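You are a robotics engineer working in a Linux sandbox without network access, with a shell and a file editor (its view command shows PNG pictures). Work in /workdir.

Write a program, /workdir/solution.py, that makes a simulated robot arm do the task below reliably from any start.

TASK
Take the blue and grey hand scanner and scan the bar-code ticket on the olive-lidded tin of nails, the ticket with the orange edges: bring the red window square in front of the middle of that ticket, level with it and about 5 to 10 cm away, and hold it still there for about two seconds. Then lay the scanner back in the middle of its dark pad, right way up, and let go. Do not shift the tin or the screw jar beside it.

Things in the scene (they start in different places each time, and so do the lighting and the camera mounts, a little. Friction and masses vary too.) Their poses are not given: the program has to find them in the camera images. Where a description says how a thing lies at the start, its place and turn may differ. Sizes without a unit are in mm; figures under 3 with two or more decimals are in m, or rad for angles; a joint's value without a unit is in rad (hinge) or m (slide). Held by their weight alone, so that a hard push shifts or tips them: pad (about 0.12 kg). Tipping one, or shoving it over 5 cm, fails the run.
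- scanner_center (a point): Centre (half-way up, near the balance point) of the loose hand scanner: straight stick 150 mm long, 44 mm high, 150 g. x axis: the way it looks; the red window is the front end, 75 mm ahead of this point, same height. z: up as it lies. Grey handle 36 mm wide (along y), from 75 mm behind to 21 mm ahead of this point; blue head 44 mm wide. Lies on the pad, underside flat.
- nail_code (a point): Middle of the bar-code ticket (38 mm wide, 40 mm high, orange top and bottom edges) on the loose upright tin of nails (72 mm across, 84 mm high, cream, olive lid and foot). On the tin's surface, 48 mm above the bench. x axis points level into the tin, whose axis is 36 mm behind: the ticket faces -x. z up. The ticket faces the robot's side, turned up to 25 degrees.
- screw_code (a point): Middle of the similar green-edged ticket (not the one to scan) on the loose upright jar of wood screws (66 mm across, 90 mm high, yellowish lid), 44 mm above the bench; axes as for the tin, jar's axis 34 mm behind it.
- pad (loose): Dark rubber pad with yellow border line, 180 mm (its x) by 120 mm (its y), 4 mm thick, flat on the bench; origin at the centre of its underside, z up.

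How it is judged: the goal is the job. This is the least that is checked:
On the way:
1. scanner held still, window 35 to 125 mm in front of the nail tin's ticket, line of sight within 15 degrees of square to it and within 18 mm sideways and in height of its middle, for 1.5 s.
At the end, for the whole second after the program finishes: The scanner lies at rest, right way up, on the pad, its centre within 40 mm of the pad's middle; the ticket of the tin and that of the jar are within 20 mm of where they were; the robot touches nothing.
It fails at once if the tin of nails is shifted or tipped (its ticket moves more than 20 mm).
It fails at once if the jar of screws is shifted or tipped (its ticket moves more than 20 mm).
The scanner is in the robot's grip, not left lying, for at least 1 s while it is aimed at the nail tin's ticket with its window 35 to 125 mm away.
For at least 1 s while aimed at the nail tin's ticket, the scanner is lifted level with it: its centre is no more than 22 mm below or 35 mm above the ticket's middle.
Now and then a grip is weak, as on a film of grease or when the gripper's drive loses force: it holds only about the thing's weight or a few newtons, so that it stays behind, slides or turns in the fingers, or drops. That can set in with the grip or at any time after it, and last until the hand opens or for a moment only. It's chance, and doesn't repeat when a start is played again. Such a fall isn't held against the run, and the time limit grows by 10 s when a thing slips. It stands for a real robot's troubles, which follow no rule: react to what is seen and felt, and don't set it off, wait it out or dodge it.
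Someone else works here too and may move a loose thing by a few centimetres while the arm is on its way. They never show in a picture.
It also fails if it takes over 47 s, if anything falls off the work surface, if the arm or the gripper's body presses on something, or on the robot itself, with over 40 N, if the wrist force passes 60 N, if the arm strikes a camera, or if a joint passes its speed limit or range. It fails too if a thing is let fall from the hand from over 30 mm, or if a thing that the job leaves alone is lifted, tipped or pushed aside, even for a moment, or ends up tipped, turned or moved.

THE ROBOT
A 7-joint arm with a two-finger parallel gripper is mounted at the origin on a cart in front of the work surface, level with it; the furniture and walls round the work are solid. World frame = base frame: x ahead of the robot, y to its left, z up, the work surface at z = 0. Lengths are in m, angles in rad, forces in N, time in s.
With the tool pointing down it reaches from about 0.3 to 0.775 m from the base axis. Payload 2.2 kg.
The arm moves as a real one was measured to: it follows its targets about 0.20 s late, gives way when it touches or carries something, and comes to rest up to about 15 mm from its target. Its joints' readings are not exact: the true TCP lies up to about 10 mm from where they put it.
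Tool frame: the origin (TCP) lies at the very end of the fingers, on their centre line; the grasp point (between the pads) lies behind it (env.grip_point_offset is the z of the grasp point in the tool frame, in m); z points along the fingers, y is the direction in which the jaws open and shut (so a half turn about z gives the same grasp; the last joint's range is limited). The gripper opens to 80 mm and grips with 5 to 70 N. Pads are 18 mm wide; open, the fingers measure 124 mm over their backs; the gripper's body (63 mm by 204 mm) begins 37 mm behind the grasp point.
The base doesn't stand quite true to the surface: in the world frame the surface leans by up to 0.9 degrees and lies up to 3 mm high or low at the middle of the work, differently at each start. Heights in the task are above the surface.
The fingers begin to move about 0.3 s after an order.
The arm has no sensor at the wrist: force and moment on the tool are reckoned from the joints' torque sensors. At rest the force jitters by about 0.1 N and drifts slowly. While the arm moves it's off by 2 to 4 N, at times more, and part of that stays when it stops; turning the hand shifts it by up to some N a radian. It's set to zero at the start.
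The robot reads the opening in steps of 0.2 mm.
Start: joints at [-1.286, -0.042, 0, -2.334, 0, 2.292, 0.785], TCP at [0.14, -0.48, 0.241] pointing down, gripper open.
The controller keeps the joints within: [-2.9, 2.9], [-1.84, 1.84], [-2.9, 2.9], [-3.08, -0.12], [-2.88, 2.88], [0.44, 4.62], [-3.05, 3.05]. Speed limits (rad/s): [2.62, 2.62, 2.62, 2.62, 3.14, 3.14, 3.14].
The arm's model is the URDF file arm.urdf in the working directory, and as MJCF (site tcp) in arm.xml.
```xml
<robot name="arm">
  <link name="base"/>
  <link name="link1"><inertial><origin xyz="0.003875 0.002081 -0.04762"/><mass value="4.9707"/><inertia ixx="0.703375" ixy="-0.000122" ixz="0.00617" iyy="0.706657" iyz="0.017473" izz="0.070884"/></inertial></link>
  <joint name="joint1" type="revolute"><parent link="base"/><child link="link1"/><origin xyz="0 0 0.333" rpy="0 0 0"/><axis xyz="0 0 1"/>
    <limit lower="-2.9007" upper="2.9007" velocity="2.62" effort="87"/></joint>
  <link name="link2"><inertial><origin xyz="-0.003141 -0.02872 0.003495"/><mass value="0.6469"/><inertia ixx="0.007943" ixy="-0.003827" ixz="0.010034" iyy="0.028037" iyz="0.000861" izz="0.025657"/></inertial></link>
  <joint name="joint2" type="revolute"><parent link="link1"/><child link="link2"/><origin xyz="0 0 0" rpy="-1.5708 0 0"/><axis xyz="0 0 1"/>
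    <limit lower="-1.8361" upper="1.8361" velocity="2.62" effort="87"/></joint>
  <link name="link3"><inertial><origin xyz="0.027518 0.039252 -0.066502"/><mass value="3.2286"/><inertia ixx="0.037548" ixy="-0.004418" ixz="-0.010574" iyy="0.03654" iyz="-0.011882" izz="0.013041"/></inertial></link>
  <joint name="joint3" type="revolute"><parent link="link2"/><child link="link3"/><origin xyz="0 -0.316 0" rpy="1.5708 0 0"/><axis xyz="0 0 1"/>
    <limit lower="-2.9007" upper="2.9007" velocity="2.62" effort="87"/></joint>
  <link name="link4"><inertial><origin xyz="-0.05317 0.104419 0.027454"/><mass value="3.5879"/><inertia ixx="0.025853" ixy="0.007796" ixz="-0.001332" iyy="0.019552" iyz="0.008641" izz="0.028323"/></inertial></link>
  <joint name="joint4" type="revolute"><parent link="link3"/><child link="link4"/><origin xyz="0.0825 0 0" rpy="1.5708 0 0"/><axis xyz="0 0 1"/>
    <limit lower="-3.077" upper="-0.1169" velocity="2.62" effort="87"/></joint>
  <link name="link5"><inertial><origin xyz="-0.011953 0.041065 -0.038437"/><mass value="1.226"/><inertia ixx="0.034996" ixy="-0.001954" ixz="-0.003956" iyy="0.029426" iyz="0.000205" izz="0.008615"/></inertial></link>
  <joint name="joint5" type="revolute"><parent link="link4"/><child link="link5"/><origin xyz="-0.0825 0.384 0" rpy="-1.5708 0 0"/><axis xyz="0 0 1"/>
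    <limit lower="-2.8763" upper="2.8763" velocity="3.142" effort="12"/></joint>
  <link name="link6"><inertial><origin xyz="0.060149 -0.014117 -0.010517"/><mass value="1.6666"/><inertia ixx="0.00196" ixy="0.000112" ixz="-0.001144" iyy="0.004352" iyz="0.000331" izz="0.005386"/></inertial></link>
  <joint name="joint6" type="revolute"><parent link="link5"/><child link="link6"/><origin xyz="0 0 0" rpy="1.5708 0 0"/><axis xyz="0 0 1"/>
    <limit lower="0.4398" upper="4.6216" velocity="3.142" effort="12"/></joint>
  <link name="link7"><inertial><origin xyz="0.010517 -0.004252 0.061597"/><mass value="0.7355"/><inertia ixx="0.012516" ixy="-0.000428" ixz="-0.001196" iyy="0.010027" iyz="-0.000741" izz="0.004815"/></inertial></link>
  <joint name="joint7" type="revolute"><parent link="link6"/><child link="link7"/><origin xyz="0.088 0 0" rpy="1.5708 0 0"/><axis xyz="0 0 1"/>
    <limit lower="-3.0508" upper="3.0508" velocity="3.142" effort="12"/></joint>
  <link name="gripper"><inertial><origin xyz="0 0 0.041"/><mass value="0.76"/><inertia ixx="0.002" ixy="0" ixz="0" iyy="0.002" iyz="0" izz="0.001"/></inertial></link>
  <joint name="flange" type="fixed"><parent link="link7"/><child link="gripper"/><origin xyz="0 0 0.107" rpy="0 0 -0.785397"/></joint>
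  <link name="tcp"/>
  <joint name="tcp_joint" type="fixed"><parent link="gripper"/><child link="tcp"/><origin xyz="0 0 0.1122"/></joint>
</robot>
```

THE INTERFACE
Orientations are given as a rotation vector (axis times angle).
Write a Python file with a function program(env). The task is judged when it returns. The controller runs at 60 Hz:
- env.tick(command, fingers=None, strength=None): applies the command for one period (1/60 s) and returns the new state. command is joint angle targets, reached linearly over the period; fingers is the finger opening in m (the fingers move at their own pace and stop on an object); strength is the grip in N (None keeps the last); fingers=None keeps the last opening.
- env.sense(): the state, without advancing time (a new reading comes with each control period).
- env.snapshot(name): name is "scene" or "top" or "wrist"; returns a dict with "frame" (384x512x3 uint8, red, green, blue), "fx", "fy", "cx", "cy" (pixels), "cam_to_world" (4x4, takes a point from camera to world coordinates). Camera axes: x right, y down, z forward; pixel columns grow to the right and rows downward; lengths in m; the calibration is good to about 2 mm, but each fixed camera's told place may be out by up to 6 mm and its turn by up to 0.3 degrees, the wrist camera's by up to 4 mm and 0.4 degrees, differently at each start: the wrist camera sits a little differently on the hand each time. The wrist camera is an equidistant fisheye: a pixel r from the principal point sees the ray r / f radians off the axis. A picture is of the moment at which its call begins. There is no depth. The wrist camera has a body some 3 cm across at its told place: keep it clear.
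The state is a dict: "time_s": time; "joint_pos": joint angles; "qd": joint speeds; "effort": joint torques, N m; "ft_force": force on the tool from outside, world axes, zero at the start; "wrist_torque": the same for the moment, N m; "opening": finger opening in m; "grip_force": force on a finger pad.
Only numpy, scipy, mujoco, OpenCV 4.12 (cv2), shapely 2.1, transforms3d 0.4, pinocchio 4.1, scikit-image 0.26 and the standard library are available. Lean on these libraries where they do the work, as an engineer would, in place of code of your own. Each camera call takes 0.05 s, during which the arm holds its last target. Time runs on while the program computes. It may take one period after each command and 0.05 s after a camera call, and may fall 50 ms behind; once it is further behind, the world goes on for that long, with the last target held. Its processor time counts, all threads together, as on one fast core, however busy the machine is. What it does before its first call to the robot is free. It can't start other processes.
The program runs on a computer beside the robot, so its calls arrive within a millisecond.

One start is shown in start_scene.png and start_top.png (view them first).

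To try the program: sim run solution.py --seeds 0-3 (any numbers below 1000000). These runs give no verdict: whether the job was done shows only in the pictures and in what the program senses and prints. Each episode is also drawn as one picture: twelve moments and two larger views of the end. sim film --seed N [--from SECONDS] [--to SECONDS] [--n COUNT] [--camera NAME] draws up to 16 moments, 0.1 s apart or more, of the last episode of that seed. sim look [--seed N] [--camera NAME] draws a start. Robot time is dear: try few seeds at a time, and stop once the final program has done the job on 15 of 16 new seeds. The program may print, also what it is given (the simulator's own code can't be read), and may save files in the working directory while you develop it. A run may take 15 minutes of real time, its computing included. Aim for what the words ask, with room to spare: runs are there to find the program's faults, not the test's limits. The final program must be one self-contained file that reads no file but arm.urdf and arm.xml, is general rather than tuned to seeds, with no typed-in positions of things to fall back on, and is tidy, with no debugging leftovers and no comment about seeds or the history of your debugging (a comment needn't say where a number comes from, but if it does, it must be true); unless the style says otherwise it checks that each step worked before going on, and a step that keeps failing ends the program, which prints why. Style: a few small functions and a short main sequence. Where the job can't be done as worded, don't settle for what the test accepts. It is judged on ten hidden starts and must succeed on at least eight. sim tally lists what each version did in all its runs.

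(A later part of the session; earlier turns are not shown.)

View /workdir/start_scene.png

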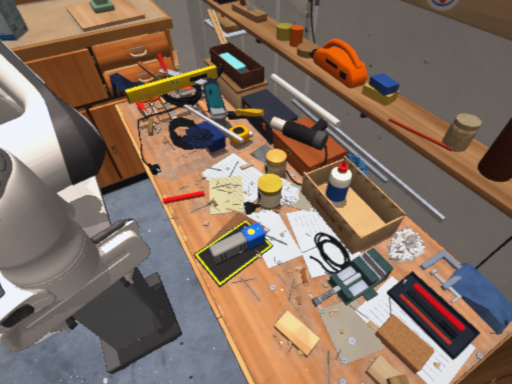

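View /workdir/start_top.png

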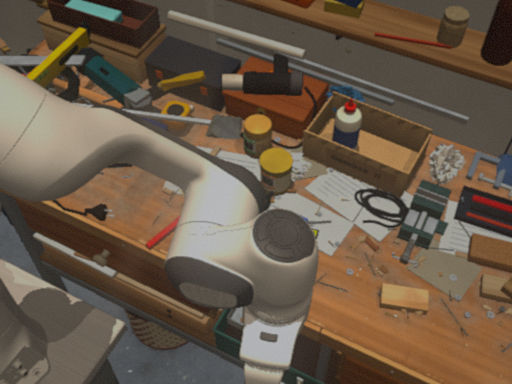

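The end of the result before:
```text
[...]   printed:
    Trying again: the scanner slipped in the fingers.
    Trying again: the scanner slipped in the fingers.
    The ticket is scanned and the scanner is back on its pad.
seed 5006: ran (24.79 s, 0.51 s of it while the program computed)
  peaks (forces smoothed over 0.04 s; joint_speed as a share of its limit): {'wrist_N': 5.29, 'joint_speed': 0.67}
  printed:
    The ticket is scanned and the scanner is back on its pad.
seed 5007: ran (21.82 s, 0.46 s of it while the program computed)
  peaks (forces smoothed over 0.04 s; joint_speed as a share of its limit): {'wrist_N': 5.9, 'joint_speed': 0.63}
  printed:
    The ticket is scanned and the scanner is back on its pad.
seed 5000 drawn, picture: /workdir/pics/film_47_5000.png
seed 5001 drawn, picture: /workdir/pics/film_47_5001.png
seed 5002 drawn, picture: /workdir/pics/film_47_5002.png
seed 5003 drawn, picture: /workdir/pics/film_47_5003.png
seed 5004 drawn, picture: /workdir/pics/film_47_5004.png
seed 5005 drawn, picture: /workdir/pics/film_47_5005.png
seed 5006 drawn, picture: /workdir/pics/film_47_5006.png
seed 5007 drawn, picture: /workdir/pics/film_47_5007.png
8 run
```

```bash
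cd /workdir; sim run solution.py --seeds 5008-5015; sim film --seed 5005 --from 8 --to 38 --n 16
```

```text
seed 5008: ran (23.39 s, 0.51 s of it while the program computed)
  peaks (forces smoothed over 0.04 s; joint_speed as a share of its limit): {'wrist_N': 4.74, 'joint_speed': 0.66}
  printed:
    The ticket is scanned and the scanner is back on its pad.
seed 5009: ran (23.93 s, 0.5 s of it while the program computed)
  peaks (forces smoothed over 0.04 s; joint_speed as a share of its limit): {'wrist_N': 4.73, 'joint_speed': 0.63}
  printed:
    The ticket is scanned and the scanner is back on its pad.
seed 5010: ran (22.85 s, 0.5 s of it while the program computed)
  peaks (forces smoothed over 0.04 s; joint_speed as a share of its limit): {'wrist_N': 2.01, 'joint_speed': 0.62}
  printed:
    The ticket is scanned and the scanner is back on its pad.
seed 5011: ran (23.97 s, 0.47 s of it while the program computed)
  peaks (forces smoothed over 0.04 s; joint_speed as a share of its limit): {'wrist_N': 5.32, 'joint_speed': 0.66}
  printed:
    The ticket is scanned and the scanner is back on its pad.
seed 5012: ran (25.37 s, 0.47 s of it while the program computed)
  peaks (forces smoothed over 0.04 s; joint_speed as a share of its limit): {'wrist_N': 4.47, 'joint_speed': 0.67}
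  printed:
    The ticket is scanned and the scanner is back on its pad.
seed 5013: ran (25.75 s, 0.52 s of it while the program computed)
  peaks (forces smoothed over 0.04 s; joint_speed as a share of its limit): {'wrist_N': 4.56, 'joint_speed': 0.68}
  printed:
    The ticket is scanned and the scanner is back on its pad.
seed 5014: ran (24.07 s, 0.53 s of it while the program computed)
  peaks (forces smoothed over 0.04 s; joint_speed as a share of its limit): {'wrist_N': 4.46, 'joint_speed': 0.67}
  printed:
    The ticket is scanned and the scanner is back on its pad.
seed 5015: ran (22.38 s, 0.48 s of it while the program computed)
  peaks (forces smoothed over 0.04 s; joint_speed as a share of its limit): {'wrist_N': 2.38, 'joint_speed': 0.62}
  printed:
    The ticket is scanned and the scanner is back on its pad.
seed 5008 drawn, picture: /workdir/pics/film_55_5008.png
seed 5009 drawn, picture: /workdir/pics/film_55_5009.png
seed 5010 drawn, picture: /workdir/pics/film_55_5010.png
seed 5011 drawn, picture: /workdir/pics/film_55_5011.png
seed 5012 drawn, picture: /workdir/pics/film_55_5012.png
seed 5013 drawn, picture: /workdir/pics/film_55_5013.png
seed 5014 drawn, picture: /workdir/pics/film_55_5014.png
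seed 5015 drawn, picture: /workdir/pics/film_55_5015.png
8 run
picture: /workdir/pics/part_1_5005.png
```

```bash
cd /workdir; cat > dev/fin.py <<'E'
import subprocess,cv2,numpy as np,glob
T=dict(zip(range(5000,5016),(23.11,22.5,25.09,24.37,22.87,40.9,24.79,21.82,23.39,23.93,22.85,23.97,25.37,25.75,24.07,22.38)))
H=[];E=[]
for s,t in T.items():
    th=13.9+(t-22.5)*.3 if s!=5005 else 31.6
    f=subprocess.check_output(['sim','film','--seed',str(s),'--from',str(th),'--to',str(th+.1),'--n','1','--camera','scene']).decode().split()[-1]
    im=cv2.imread(f); h,w=im.shape[:2]
    if s==5000: print(im.shape)
    H.append(cv2.putText(cv2.resize(im[int(h*.25):int(h*.75),int(w*.3):int(w*.7)],(400,375),interpolation=cv2.INTER_CUBIC),f'{s} {th:.1f}',(5,20),0,.7,(0,255,0),2))
    E.append(cv2.putText(cv2.resize(cv2.imread(glob.glob(f'pics/film_*_{s}.png')[0])[675:,:600],(400,300)),str(s),(5,20),0,.7,(0,255,0),2))
g=lambda I:np.vstack([np.hstack(I[i:i+4]) for i in range(0,16,4)])
cv2.imwrite('pics/hold.png',g(H)); cv2.imwrite('pics/end.png',g(E))
E
python3 dev/fin.py; sim tally solution.py; sim tally | tail -30
```

View /workdir/pics/hold.png

View /workdir/pics/end.png

View /workdir/pics/part_1_5005.png

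```text
(450, 1200, 3)
versions 1-1: 1 runs
version 2, dev/probe1.py: 2 runs, on seeds 2-3; peak wrist force 1 N, highest fall 0 mm, largest shift of a thing to be left alone 0 mm
version 3, dev/logged.py: 2 runs, on seeds 2-3; peak wrist force 6 N, highest fall 0 mm, largest shift of a thing to be left alone 0 mm
version 4, dev/logged.py: 4 runs, on seeds 5,10,16,29; peak wrist force 8 N, highest fall 0 mm, largest shift of a thing to be left alone 0 mm
version 5, dev/logged.py: 2 runs, on seeds 5,16; peak wrist force 7 N, highest fall 0 mm, largest shift of a thing to be left alone 0 mm
version 6, dev/logged.py: 6 runs, on seeds 100-105; peak wrist force 17 N, highest fall 0 mm, largest shift of a thing to be left alone 0 mm
version 7, dev/logged.py: 3 runs, on seeds 100,102,104; peak wrist force 5 N, highest fall 0 mm, largest shift of a thing to be left alone 0 mm
version 8, dev/logged.py: 6 runs, on seeds 104,200-204; peak wrist force 4 N, highest fall 0 mm, largest shift of a thing to be left alone 0 mm
version 9, dev/injected.py: 4 runs, on seeds 100,102,201-202; peak wrist force 12 N, highest fall 19 mm, largest shift of a thing to be left alone 0 mm
version 10, dev/injected.py: 4 runs, on seeds 100,102,200,203; peak wrist force 18 N, highest fall 16 mm, largest shift of a thing to be left alone 0 mm
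version 11, dev/injected.py: 3 runs, on seeds 16,102,201; peak wrist force 4 N, highest fall 0 mm, largest shift of a thing to be left alone 0 mm
version 12, dev/logged.py: 2 runs, on seeds 43,60; peak wrist force 5 N, highest fall 0 mm, largest shift of a thing to be left alone 0 mm
version 13, solution.py as it stands: 16 runs, on seeds 5000-5015; peak wrist force 6 N, highest fall 0 mm, largest shift of a thing to be left alone 0 mm
versions 1-1: 1 runs
version 2, dev/probe1.py: 2 runs, on seeds 2-3; peak wrist force 1 N, highest fall 0 mm, largest shift of a thing to be left alone 0 mm
version 3, dev/logged.py: 2 runs, on seeds 2-3; peak wrist force 6 N, highest fall 0 mm, largest shift of a thing to be left alone 0 mm
version 4, dev/logged.py: 4 runs, on seeds 5,10,16,29; peak wrist force 8 N, highest fall 0 mm, largest shift of a thing to be left alone 0 mm
version 5, dev/logged.py: 2 runs, on seeds 5,16; peak wrist force 7 N, highest fall 0 mm, largest shift of a thing to be left alone 0 mm
version 6, dev/logged.py: 6 runs, on seeds 100-105; peak wrist force 17 N, highest fall 0 mm, largest shift of a thing to be left alone 0 mm
version 7, dev/logged.py: 3 runs, on seeds 100,102,104; peak wrist force 5 N, highest fall 0 mm, largest shift of a thing to be left alone 0 mm
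version 8, dev/logged.py: 6 runs, on seeds 104,200-204; peak wrist force 4 N, highest fall 0 mm, largest shift of a thing to be left alone 0 mm
version 9, dev/injected.py: 4 runs, on seeds 100,102,201-202; peak wrist force 12 N, highest fall 19 mm, largest shift of a thing to be left alone 0 mm
version 10, dev/injected.py: 4 runs, on seeds 100,102,200,203; peak wrist force 18 N, highest fall 16 mm, largest shift of a thing to be left alone 0 mm
version 11, dev/injected.py: 3 runs, on seeds 16,102,201; peak wrist force 4 N, highest fall 0 mm, largest shift of a thing to be left alone 0 mm
version 12, dev/logged.py: 2 runs, on seeds 43,60; peak wrist force 5 N, highest fall 0 mm, largest shift of a thing to be left alone 0 mm
version 13, solution.py as it stands: 16 runs, on seeds 5000-5015; peak wrist force 6 N, highest fall 0 mm, largest shift of a thing to be left alone 0 mm
```

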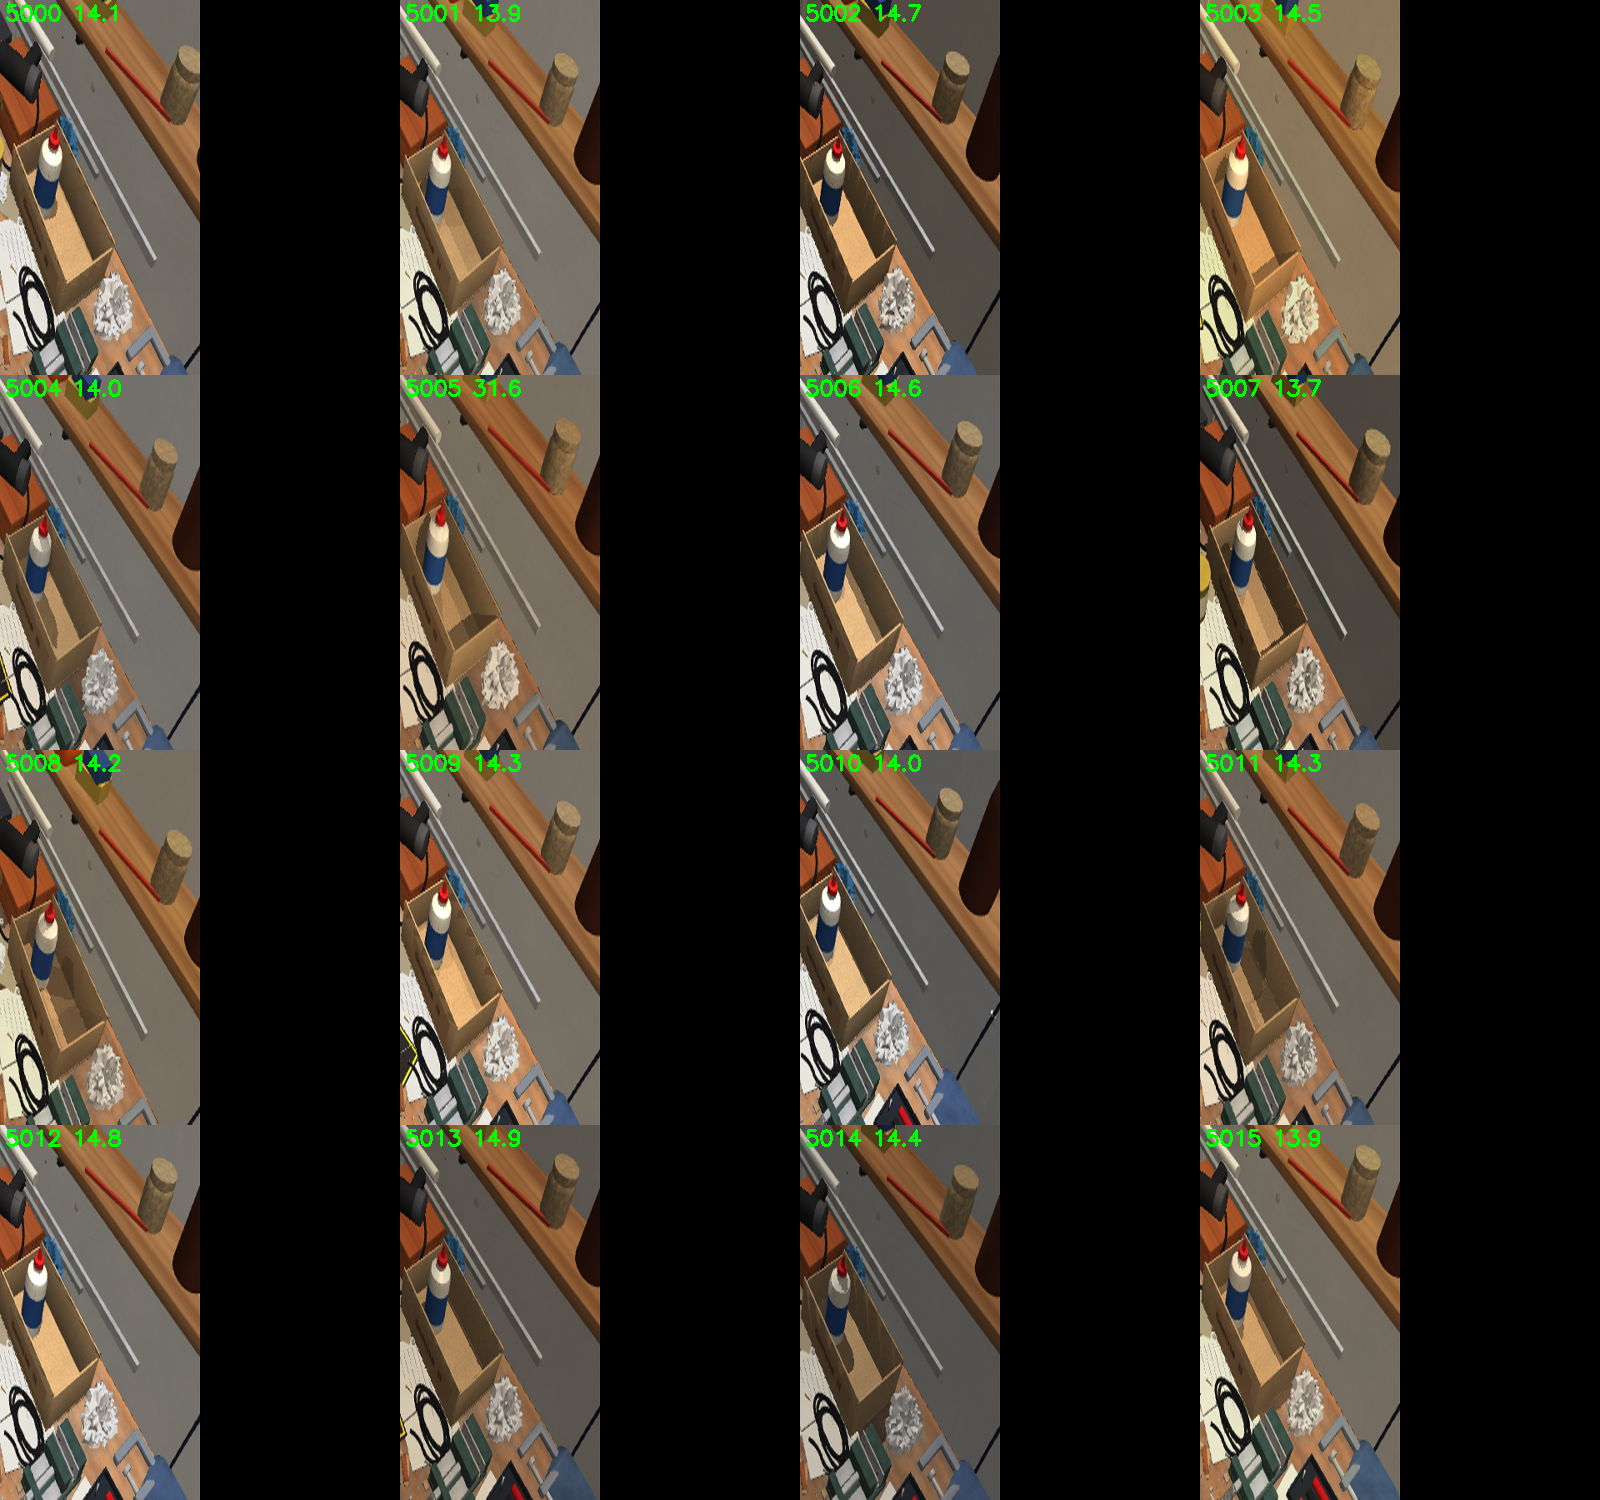

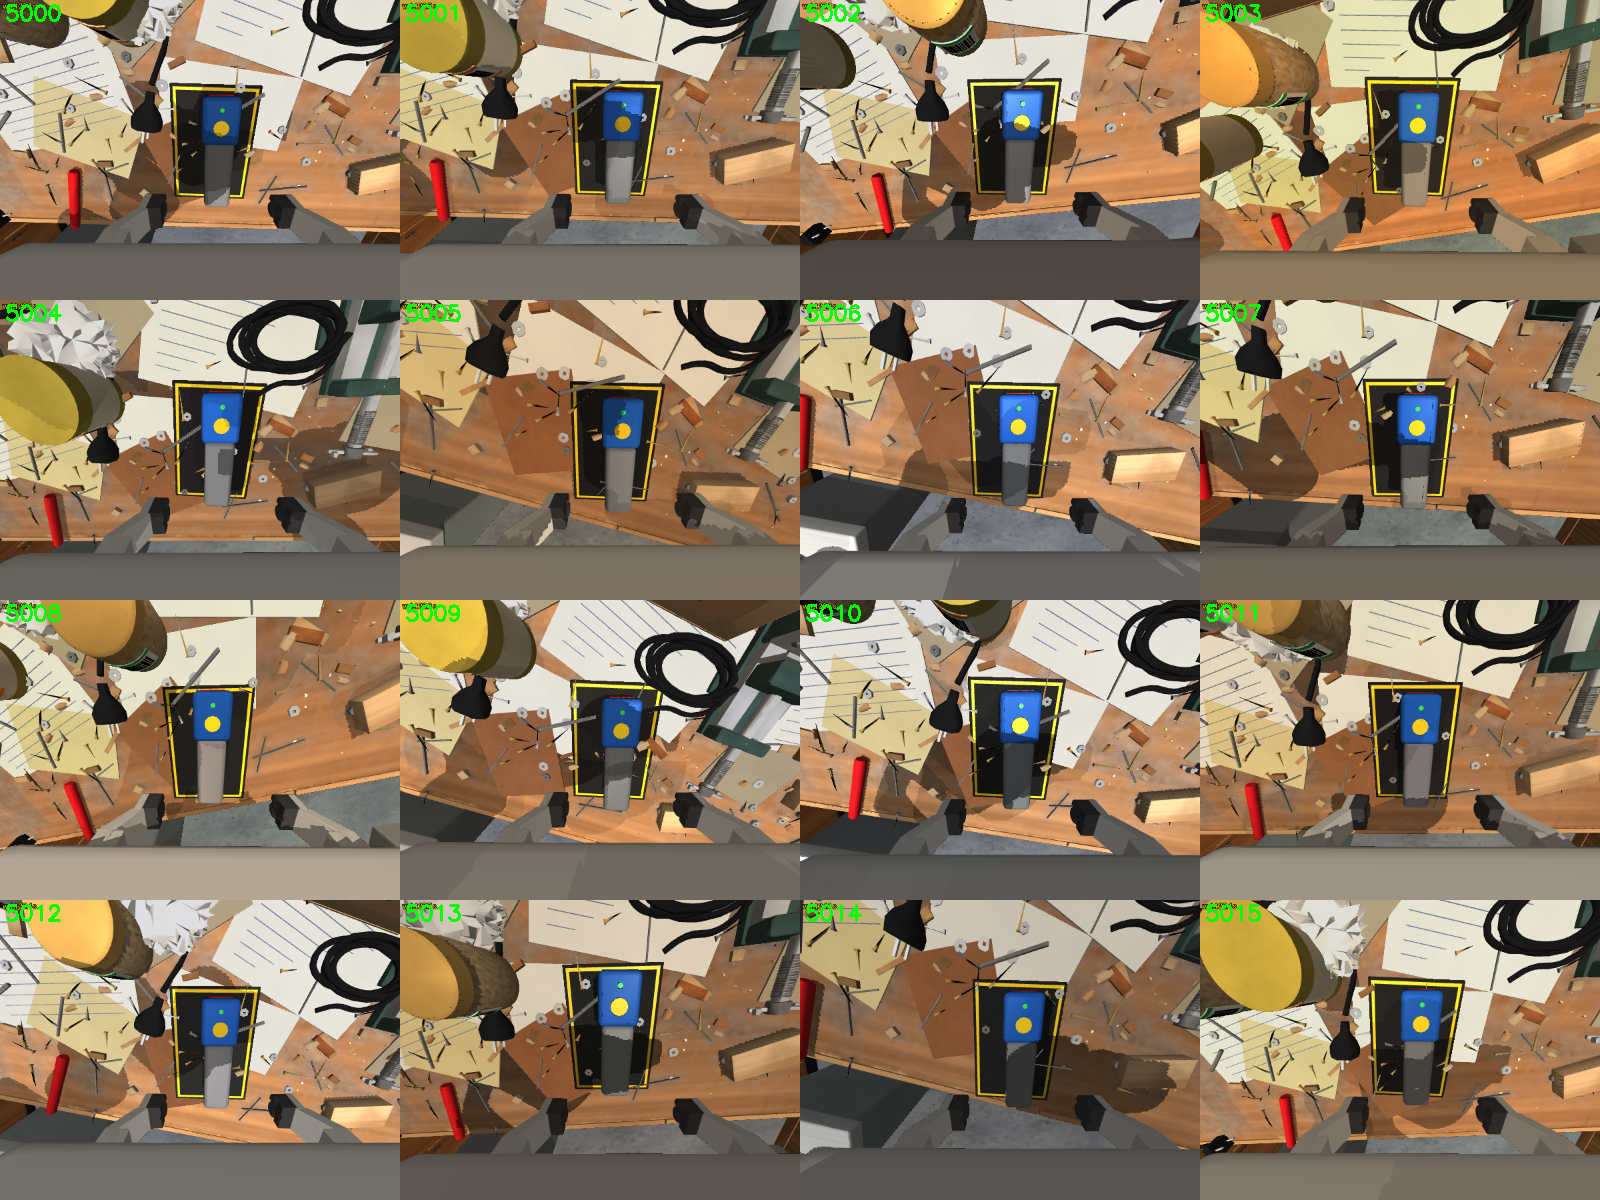

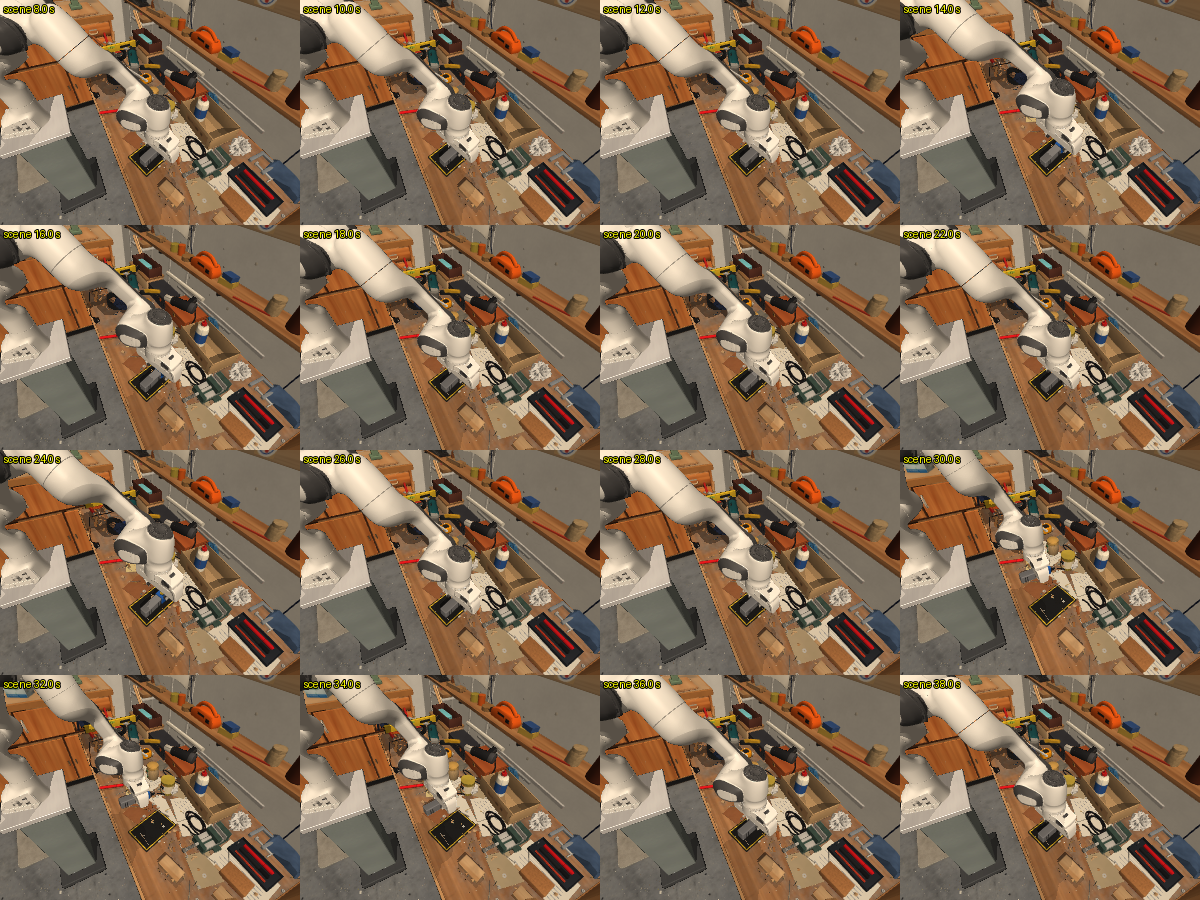

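```bash
cd /workdir; sed -i 's/im\[int(h\*.25):int(h\*.75),int(w\*.3):int(w\*.7)\]/im[135:315,205:397]/' dev/fin.py; python3 dev/fin.py; grep -nic "seed\|debug" solution.py; wc -l solution.py
```

View /workdir/pics/hold.png

```text
(450, 1200, 3)
0
629 solution.py
```

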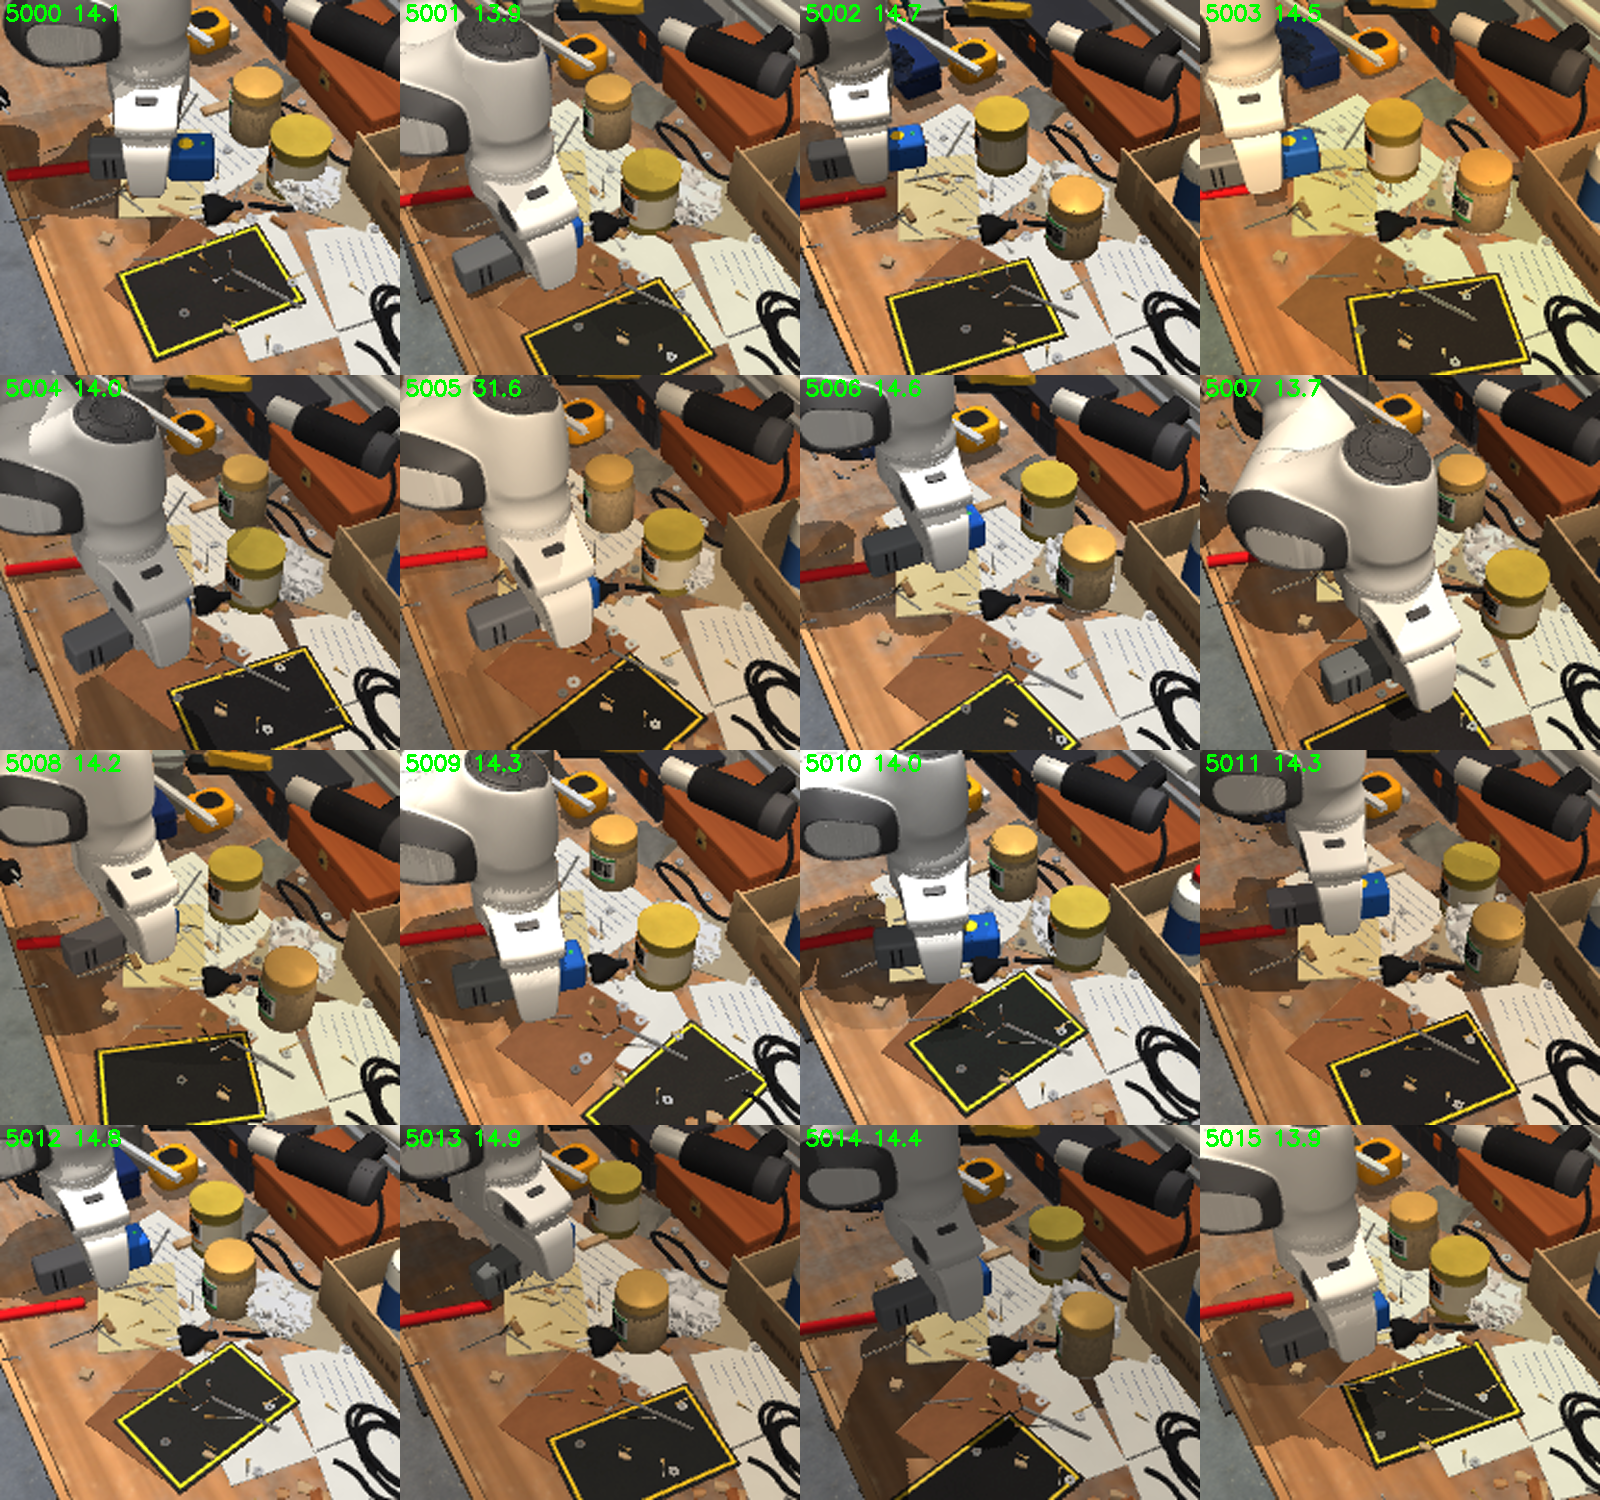

